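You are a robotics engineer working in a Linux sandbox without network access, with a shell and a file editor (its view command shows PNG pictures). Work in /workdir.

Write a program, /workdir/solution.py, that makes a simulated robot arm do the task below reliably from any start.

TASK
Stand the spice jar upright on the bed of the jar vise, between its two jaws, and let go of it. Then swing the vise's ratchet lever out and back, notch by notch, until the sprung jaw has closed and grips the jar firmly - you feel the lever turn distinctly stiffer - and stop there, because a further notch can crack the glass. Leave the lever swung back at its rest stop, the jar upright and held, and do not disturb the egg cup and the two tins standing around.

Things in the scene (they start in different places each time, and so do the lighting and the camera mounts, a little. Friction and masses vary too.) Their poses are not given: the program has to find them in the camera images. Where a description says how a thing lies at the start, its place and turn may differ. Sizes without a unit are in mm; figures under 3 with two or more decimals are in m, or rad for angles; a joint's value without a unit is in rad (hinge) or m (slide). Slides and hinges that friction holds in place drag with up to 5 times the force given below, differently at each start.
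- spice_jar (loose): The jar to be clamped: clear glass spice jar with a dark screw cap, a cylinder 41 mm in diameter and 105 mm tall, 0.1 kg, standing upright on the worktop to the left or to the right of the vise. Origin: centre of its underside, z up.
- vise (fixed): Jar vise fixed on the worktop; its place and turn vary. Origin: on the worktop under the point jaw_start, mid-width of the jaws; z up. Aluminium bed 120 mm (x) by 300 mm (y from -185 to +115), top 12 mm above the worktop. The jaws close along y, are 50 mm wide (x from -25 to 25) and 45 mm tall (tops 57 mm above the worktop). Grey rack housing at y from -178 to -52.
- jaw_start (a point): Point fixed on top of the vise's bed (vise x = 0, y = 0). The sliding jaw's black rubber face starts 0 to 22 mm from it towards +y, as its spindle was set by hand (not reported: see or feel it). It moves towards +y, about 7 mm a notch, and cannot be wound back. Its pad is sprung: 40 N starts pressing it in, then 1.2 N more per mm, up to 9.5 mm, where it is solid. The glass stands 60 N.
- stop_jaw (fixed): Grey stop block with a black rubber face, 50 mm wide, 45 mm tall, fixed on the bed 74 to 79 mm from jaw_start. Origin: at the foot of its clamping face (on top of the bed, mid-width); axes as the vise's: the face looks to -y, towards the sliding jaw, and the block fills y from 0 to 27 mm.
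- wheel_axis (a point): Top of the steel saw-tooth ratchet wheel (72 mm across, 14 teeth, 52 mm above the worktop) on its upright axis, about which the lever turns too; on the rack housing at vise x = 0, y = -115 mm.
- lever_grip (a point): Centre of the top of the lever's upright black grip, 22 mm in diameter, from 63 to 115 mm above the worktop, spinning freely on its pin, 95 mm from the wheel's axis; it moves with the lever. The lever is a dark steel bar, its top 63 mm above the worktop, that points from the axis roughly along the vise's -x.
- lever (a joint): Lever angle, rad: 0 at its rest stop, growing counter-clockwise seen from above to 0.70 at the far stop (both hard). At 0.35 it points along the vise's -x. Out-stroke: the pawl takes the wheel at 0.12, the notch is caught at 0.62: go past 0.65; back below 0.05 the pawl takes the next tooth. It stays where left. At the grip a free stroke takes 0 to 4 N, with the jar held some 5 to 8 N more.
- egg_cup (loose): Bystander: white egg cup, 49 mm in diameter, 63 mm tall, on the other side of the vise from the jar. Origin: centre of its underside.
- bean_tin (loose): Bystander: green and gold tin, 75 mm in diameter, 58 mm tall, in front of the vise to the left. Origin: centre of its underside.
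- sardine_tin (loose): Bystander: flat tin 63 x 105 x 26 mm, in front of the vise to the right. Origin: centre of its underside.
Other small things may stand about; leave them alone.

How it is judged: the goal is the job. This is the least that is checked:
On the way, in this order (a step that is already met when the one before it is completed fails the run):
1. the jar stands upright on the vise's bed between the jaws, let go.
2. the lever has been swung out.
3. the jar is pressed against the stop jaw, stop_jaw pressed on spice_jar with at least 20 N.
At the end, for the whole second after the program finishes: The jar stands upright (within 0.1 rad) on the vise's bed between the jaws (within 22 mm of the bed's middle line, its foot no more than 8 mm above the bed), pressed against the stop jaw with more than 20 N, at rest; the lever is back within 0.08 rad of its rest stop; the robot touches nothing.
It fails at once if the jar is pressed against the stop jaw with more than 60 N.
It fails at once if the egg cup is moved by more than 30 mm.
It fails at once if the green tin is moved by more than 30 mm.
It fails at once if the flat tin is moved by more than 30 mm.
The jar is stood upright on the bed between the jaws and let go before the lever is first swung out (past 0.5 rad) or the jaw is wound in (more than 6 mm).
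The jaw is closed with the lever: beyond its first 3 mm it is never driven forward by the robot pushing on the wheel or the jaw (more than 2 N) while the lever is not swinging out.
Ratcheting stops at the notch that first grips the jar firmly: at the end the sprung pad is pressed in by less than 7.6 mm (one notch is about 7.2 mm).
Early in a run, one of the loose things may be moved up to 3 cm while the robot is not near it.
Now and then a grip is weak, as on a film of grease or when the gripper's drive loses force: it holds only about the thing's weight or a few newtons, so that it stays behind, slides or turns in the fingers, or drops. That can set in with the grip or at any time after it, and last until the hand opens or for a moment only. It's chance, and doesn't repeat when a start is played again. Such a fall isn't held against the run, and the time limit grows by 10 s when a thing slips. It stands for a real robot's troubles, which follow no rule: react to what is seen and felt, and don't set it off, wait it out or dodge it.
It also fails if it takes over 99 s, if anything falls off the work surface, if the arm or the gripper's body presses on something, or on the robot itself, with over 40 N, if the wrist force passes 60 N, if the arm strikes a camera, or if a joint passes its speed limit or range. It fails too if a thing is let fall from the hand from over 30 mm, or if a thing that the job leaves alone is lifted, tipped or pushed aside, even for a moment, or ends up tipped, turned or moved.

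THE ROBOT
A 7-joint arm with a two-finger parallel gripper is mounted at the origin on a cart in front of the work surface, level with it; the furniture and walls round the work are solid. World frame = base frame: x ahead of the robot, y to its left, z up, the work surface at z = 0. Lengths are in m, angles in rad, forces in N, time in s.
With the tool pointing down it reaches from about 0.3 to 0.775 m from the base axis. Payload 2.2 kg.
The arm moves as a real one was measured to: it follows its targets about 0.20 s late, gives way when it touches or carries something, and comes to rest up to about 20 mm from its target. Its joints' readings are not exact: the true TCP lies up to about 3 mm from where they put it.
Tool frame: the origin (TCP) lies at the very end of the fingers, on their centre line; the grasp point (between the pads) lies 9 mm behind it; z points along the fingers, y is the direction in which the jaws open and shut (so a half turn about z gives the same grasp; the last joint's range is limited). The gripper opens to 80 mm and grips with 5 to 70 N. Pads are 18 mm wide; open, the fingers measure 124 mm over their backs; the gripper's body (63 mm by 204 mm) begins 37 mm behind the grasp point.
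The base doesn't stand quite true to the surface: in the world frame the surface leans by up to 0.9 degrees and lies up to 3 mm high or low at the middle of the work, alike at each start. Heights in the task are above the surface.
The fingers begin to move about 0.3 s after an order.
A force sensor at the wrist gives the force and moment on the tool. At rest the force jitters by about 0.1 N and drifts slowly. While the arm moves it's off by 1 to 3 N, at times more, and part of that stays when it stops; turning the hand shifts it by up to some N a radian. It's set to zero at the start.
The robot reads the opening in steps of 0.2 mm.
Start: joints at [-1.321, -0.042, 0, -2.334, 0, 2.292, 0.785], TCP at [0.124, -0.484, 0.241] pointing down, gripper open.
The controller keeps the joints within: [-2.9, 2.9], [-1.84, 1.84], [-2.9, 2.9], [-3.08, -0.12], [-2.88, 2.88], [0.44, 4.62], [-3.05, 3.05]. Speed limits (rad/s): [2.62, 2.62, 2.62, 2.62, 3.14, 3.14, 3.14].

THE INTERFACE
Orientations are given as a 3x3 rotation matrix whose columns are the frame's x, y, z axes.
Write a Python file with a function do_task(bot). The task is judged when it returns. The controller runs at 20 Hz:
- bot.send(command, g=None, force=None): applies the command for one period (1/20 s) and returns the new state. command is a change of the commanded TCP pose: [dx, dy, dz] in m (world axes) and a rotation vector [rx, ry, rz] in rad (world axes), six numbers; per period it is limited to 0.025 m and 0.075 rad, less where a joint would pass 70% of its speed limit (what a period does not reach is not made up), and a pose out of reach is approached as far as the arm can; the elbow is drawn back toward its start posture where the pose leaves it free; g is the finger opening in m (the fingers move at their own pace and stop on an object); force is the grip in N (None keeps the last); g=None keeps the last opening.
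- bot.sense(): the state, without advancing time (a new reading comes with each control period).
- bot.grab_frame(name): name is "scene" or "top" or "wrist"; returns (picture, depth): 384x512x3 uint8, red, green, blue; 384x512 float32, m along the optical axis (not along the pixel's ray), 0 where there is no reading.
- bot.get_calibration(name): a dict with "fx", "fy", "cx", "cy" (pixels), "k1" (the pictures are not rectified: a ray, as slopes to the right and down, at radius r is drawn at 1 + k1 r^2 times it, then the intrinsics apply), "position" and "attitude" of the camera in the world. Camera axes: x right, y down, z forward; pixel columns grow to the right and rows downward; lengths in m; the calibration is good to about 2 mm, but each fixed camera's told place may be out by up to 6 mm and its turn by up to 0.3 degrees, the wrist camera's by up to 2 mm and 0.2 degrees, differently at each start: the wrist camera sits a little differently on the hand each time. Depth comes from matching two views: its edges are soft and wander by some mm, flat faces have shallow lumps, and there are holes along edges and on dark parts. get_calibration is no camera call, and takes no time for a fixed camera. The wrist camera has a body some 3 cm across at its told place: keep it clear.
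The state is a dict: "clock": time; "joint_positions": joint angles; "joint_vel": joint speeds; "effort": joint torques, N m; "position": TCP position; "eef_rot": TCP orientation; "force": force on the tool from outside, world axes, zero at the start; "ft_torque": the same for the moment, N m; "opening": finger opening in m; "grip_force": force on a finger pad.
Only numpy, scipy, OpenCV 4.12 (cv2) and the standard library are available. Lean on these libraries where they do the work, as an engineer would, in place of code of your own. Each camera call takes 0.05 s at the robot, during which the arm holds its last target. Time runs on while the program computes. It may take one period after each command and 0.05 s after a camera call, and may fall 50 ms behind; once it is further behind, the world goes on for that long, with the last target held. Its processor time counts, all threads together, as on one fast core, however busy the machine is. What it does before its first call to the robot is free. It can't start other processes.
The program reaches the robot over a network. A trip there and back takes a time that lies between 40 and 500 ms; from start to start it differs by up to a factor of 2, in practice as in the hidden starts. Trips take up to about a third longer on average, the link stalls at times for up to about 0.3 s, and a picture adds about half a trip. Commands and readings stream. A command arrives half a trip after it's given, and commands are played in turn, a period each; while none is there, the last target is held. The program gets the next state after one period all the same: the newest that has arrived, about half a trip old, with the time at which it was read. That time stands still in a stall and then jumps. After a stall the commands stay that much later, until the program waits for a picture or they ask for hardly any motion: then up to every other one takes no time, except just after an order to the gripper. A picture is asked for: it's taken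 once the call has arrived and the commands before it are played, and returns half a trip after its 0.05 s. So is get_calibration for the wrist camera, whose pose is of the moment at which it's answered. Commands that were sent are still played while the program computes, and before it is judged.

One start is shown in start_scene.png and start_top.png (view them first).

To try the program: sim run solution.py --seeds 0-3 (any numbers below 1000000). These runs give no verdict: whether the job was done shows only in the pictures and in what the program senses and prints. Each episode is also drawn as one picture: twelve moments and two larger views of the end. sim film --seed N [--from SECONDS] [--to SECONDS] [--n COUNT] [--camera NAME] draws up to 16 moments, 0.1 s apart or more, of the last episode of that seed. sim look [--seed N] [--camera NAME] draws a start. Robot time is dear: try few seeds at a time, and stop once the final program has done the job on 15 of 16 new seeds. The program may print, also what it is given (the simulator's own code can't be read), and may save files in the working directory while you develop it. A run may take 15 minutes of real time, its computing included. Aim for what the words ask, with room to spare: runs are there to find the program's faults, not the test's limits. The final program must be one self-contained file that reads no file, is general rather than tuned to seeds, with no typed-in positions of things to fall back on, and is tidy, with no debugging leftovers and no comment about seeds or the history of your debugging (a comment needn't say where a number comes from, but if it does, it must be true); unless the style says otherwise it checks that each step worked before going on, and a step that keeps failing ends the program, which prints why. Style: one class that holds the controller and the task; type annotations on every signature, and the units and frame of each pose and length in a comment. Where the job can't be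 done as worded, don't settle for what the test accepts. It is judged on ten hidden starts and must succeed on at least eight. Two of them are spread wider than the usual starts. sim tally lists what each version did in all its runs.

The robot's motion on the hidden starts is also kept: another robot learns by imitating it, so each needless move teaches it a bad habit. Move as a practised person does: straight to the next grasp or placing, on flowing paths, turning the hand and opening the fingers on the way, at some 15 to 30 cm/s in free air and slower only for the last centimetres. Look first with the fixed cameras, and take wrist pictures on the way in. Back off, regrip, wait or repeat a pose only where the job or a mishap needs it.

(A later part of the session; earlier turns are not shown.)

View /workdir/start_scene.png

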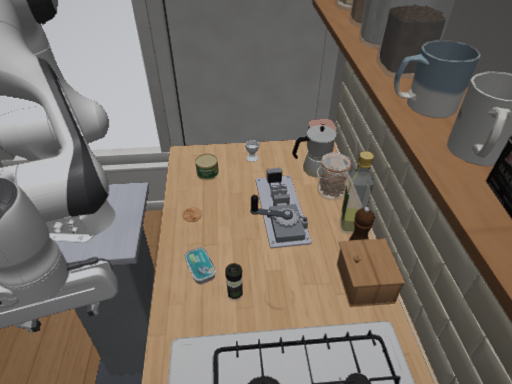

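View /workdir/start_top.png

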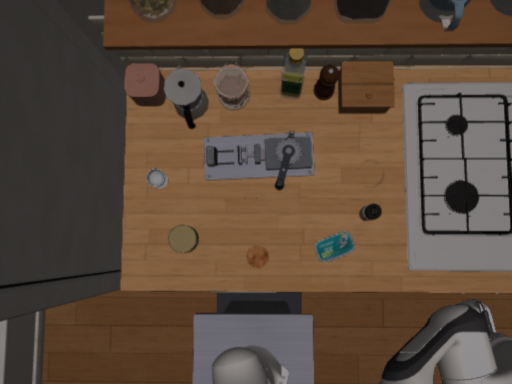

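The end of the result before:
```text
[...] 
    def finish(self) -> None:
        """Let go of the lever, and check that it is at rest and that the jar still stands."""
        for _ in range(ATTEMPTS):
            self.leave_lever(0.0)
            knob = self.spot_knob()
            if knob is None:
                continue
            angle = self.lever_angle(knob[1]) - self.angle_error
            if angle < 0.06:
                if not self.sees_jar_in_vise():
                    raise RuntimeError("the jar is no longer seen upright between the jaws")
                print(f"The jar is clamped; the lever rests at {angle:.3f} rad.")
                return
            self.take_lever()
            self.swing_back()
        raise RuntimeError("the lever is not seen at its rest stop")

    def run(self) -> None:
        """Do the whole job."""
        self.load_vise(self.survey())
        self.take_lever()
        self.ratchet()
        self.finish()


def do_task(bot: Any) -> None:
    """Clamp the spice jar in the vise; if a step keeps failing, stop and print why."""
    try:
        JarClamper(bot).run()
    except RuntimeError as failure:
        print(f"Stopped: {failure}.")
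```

```bash
cd /workdir && cat dev/exstay.py; echo ------; cat dev/run.py; echo ------; cat dev/an.py; echo -----; cat dev/off.py; python3 dev/an.py data/run_216399340.pkl
```

```text
import sys; sys.path[:0]=['/workdir/dev','/workdir']
import run
def hook(c,b):
    """Jar stays behind: the fingers ease off as the lift starts, and snap shut once they are over it."""
    send=b.send; st=dict(n=0)
    def s(cmd,g=None,force=None):
        if c.held is not None and st['n']<20:
            st['n']+=1
            if st['n']==1: g=0.043
            if st['n']==9: g=0.0; st['n']=99
        return send(cmd,g,force)
    b.send=s
run.HOOK=hook
do_task=run.do_task
------
import sys; sys.path[:0]=['/workdir/dev','/workdir']
import numpy as np, functools, traceback
import solution as S
from rec import Rec
HOOK=None
def do_task(bot):
    b=Rec(bot); calls=[]; targets=[]
    class T(S.JarClamper):
        def step(s,target,correct=True):
            super().step(target,correct); targets.append((target,s.bias.copy()))
    def wrap(n):
        f=getattr(S.JarClamper,n)
        def g(s,*a,**k):
            i=len(b.log); t=s.state['clock']; r=f(s,*a,**k)
            calls.append((n,i,len(b.log),t,s.state['clock'],r if not callable(r) else None,dict(vise=s.vise.copy(),held=s.held,stop=s.stop_face,slide=0,zero=s.force_zero,aerr=s.angle_error,frames=len(b.frames),trip=s.trip)))
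            return r
        setattr(T,n,g)
    for n in 'survey choose_pose travel reach_down grip let_go look spot_jar fit_vise measure_stop_face watch_jar measure_held_jar set_down sees_jar_in_vise spot_knob swing first_stroke next_stroke search_lost_jar give_way pick_jar place_jar'.split(): wrap(n)
    try:
        c=T(b)
        if HOOK: HOOK(c,b)
        c.run()
    except RuntimeError as e: print('Stopped',e)
    except Exception: print(traceback.format_exc())
    finally: b.save('run',dict(calls=calls,targets=targets))
------
from off import *
from plot import plot
def load(f):
    o=pickle.load(open(f,'rb')); L=o['log']; g=lambda k:np.array([l[3][k] for l in L])
    return o,g
def lever(o,g):
    calls=o['extra']['calls']; sw=[c for c in calls if c[0]=='swing']; out=[]
    if not sw: return out
    last=calls[-1][6]; p=g('position')-0.009*g('eef_rot')[:,:,2]; F=g('force')
    for k,c in enumerate(sw):
        V=c[6]['vise']; y=S.into(V,p[c[1]:c[2]])[:,1]; a=0.35+np.arcsin((-0.115-y)/0.095)-last['aerr']
        Fl=(c[6]['zero']-F[c[1]:c[2]])@V[:3,:3]; f=Fl[:,0]*np.sin(a-.35)-Fl[:,1]*np.cos(a-.35); out.append((a,f,k//2,1))
    return out
if __name__=='__main__':
    o,g=load(sys.argv[1]); t=g('clock');p=g('position');F=g('force')
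    T=np.array([x[0][:3,3] for x in o['extra']['targets']]); B=np.array([x[1] for x in o['extra']['targets']])
    for c in sorted(o['extra']['calls'],key=lambda c:(c[3],-c[4])):
        r=c[5]; r=pv(r) if isinstance(r,np.ndarray) and r.shape==(4,4) else r
        x=''
        if c[0]=='fit_vise' or c[0]=='survey': x=pv(c[6]['vise'])
        if c[0] in('measure_held_jar','pick_jar') and c[6]['held'] is not None: x=pv(c[6]['held'])
        if c[0]=='measure_stop_face': x=(c[6]['stop'],c[6]['slide'])
        if c[0]=='first_stroke': x=c[6]['aerr']
        if c[0] in('grip','set_down','reach_down','travel'): i=c[2]-1; x=((T[i]-p[i])*1e3).round(1)
        print('%6.2f %6.2f %-16s'%(c[3],c[4],c[0]),r,x)
    v=np.linalg.norm(np.diff(p,axis=0),axis=1)/np.maximum(np.diff(t),0.04)
    ims=[plot([(t[1:],v),(t,g('opening')),(t,p[:,2])],title='speed, opening, z'),plot([(t,(T-p)[:,k]*1e3) for k in range(3)],yl=(-20,20),title='target-p'),plot([(t,F[:,k]) for k in range(3)],title='F')]
    lv=lever(o,g)
    if lv: ims.append(plot(lv,H=550,title='lever'))
    cv2.imwrite('data/p.png',np.vstack(ims))
-----
import sys,pickle,glob,time,numpy as np,cv2
sys.path[:0]=['/workdir','/workdir/dev']
cv2.setNumThreads(1)
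import solution as S
from scipy.spatial.transform import Rotation as Rot
np.set_printoptions(linewidth=220,suppress=True,precision=4)
class Fake:
    def __init__(s,st,cals): s.st=st; s.cals=cals; s.fr={}
    def sense(s): return s.st
    def get_calibration(s,n): return s.cals[n]
    def grab_frame(s,n):
        f=s.fr[n]; s.st=f.get('after',s.st); return f['pic'],f['depth']
def from_cap(f):
    o=pickle.load(open(f,'rb')); b=Fake(o['s'],{n:o[n][2] for n in('top','scene','wrist')}); b.fr={n:dict(pic=o[n][0],depth=o[n][1]) for n in('top','scene')}; return b
def from_rec(f):
    o=pickle.load(open(f,'rb')); c={}
    for n,cal,st,_ in o['cals']:
        if n=='wrist': c.setdefault(n,cal); st0=st; break
    b=Fake(st0,c)
    for fr in o['frames']:
        if fr['name']!='wrist' and fr['name'] not in b.fr: b.fr[fr['name']]=fr; c[fr['name']]=fr['cal']
    return b,o
def shot(c,fr):
    c.state=fr['before']; c.bot.fr[fr['name']]=fr; return c.look() if fr['name']=='wrist' else c.photograph(fr['name'])
def pv(T): return np.r_[T[:3,3]*1e3,Rot.from_matrix(T[:3,:3]).as_euler('ZYX')].round(3)
def timed(f,*a):
    t=time.process_time(); r=f(*a); print('   [%s %.0f ms]'%(f.__name__,(time.process_time()-t)*1e3),end=''); return r
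if __name__=='__main__':
    for f in sorted(glob.glob('data/cap_*')):
        c=S.JarClamper(from_cap(f)); j=timed(c.survey); c.opening=0.07; g=timed(c.choose_grasp,j); print('\n',pv(c.vise),c.stop_face,pv(j),'\n',pv(g),c.postures(g[None]),c.clearance(g[None],c.hand_balls()))
    b,o=from_rec(glob.glob('data/ex1_*')[0]); c=S.JarClamper(b); j=c.survey(); print(pv(c.vise),pv(j),c.trip,c.flange); F=o['frames']; v0=c.vise
    for i in (2,3,4):
        timed(shot,c,F[i]); print(i,pv(timed(c.spot_jar,j)))
    c.held=S.offset(0,0,0.08)@S.POINT_DOWN
    for i in (2,3,6,7,8,9,10):
        c.vise=v0; c.stop_face=0.0765
        shot(c,F[i]); ok=timed(c.fit_vise); c.measure_jaws(); print(i,ok,pv(c.vise),c.stop_face,c.sliding_face)
        if i in(6,7): print(timed(c.measure_held_jar),pv(c.held))
        elif i>7: print(timed(c.sees_jar_in_vise),timed(c.spot_knob))
  0.00   0.55 survey           [ 574.579 -264.673    0.959   -0.105    0.007    0.001] [551.528 -10.089   1.478  -0.105   0.007   0.001]
  0.55   5.47 pick_jar         True [-1.506  0.    77.4    0.     0.002  3.142]
  0.55   3.50 travel           True [22.4  5.6 -4.8]
  0.55   0.55 fit_vise         True [551.536 -10.09    2.369  -0.105   0.007   0.001]
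  0.55   0.55 choose_pose      [ 575.134 -264.814   77.957   -0.105    0.007   -3.141] 
  3.50   3.72 look             None 
  3.72   5.47 grip             True [-1.4  2.4 -0.4]
  3.72   4.57 reach_down       True [  5.3   4.2 -22.3]
  3.72   3.72 spot_jar         [ 559.686 -298.442    4.345   -0.105    0.01    -0.013] 
  5.47   6.72 place_jar        False 
  5.47   5.92 travel           False [-2.7  3.5 62.2]
  5.47   5.47 choose_pose      [559.199  38.506  90.135  -0.105   0.012   3.129] 
  6.37   6.72 reach_down       False [ 1.1 -0.3  1.1]
  6.37   6.72 set_down         False [ 1.1 -0.3  1.1]
  6.47   6.72 give_way         None 
  6.72   7.73 search_lost_jar  [ 560.205 -301.121    4.263   -0.105    0.011   -0.012] 
  7.52   7.73 look             None 
  7.52   7.73 watch_jar        [ 560.205 -301.121    4.263   -0.105    0.011   -0.012] 
  7.73   9.78 pick_jar         False 
  7.73   9.12 travel           True [22.2 -7.7  7.3]
  7.73   7.73 spot_jar         [ 560.205 -301.121    4.263   -0.105    0.011   -0.012] 
  7.73   7.73 choose_pose      [ 555.865 -299.909   64.88    -0.114    0.61     3.127] 
  9.12   9.32 look             None 
  9.32   9.78 reach_down       False [-0.3 -0.3 -2.4]
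  9.32   9.78 grip             False [-0.3 -0.3 -2.4]
  9.32   9.32 spot_jar         [ 561.104 -302.304    3.786   -0.105    0.01    -0.004] 
  9.53   9.78 give_way         None 
  9.78  10.20 search_lost_jar  [ 559.922 -303.254    4.969   -0.105    0.013   -0.007] 
  9.98  10.20 look             None 
  9.98  10.20 watch_jar        [ 559.922 -303.254    4.969   -0.105    0.013   -0.007] 
 10.20  13.77 pick_jar         True [ 2.121  0.    77.409  0.     0.003  3.142]
 10.20  11.49 travel           True [-66.   31.8 -73.4]
 10.20  10.20 spot_jar         [ 559.922 -303.254    4.969   -0.105    0.013   -0.007] 
 10.20  10.20 choose_pose      [ 560.984 -302.827   81.961   -0.105    0.013    3.135] 
 11.49  11.72 look             None 
 11.72  13.77 grip             True [ 1.8 -1.2 -0.4]
 11.72  12.37 reach_down       True [  9.2  -6.7 -23. ]
 11.72  11.72 spot_jar         [ 563.661 -302.952    4.316   -0.105    0.002   -0.014] 
 13.77  18.23 place_jar        True 
 13.77  16.02 travel           True [  5.2   0.4 -17.3]
 13.77  13.77 choose_pose      [554.999  38.991  89.416  -0.105   0.005   3.128] 
 16.12  16.33 look             None 
 16.33  17.68 set_down         True [  1.2   0.3 -10. ]
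 16.33  17.08 reach_down       True [  1.9  -0.2 -26.6]
 16.33  16.33 measure_held_jar True [-0.298  1.21  83.603  0.     0.007 -3.141]
 16.33  16.33 fit_vise         True [546.014 -17.374   5.162  -0.075   0.006  -0.01 ]
 16.33  16.33 measure_stop_face None (0.079, 0)
 17.68  18.23 let_go           None 
 18.23  19.58 travel           True [-21.2 -13.6   3. ]
 19.58  19.80 look             None 
 19.80  21.80 grip             True [-0.1 -0.3 -1.7]
 19.80  20.60 reach_down       True [  4.3  -4.6 -25.9]
 19.80  19.80 fit_vise         True [541.208 -16.454   3.981  -0.083   0.008  -0.01 ]
 19.80  19.80 sees_jar_in_vise True 
 19.80  19.80 spot_knob        [-0.0905 -0.0845  0.0621] 
 21.80  23.35 swing            None 
 21.80  23.35 first_stroke     4.84424799721867 -0.05748173583930993
 23.35  25.25 swing            None 
 25.25  27.00 swing            None 
 25.25  27.00 next_stroke      inf 
 27.00  28.85 swing            None 
 28.85  30.99 swing            None 
 28.85  30.99 next_stroke      0.31400000000000017 
 30.99  33.00 swing            None 
 33.00  33.25 give_way         None 
 33.25  33.75 let_go           None 
 33.75  34.45 travel           True [-6.4 -3.7 51.5]
 34.45  34.84 look             None 
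 34.84  34.84 spot_knob        [-0.0895 -0.0793  0.0623] 
 34.84  34.84 sees_jar_in_vise True
```

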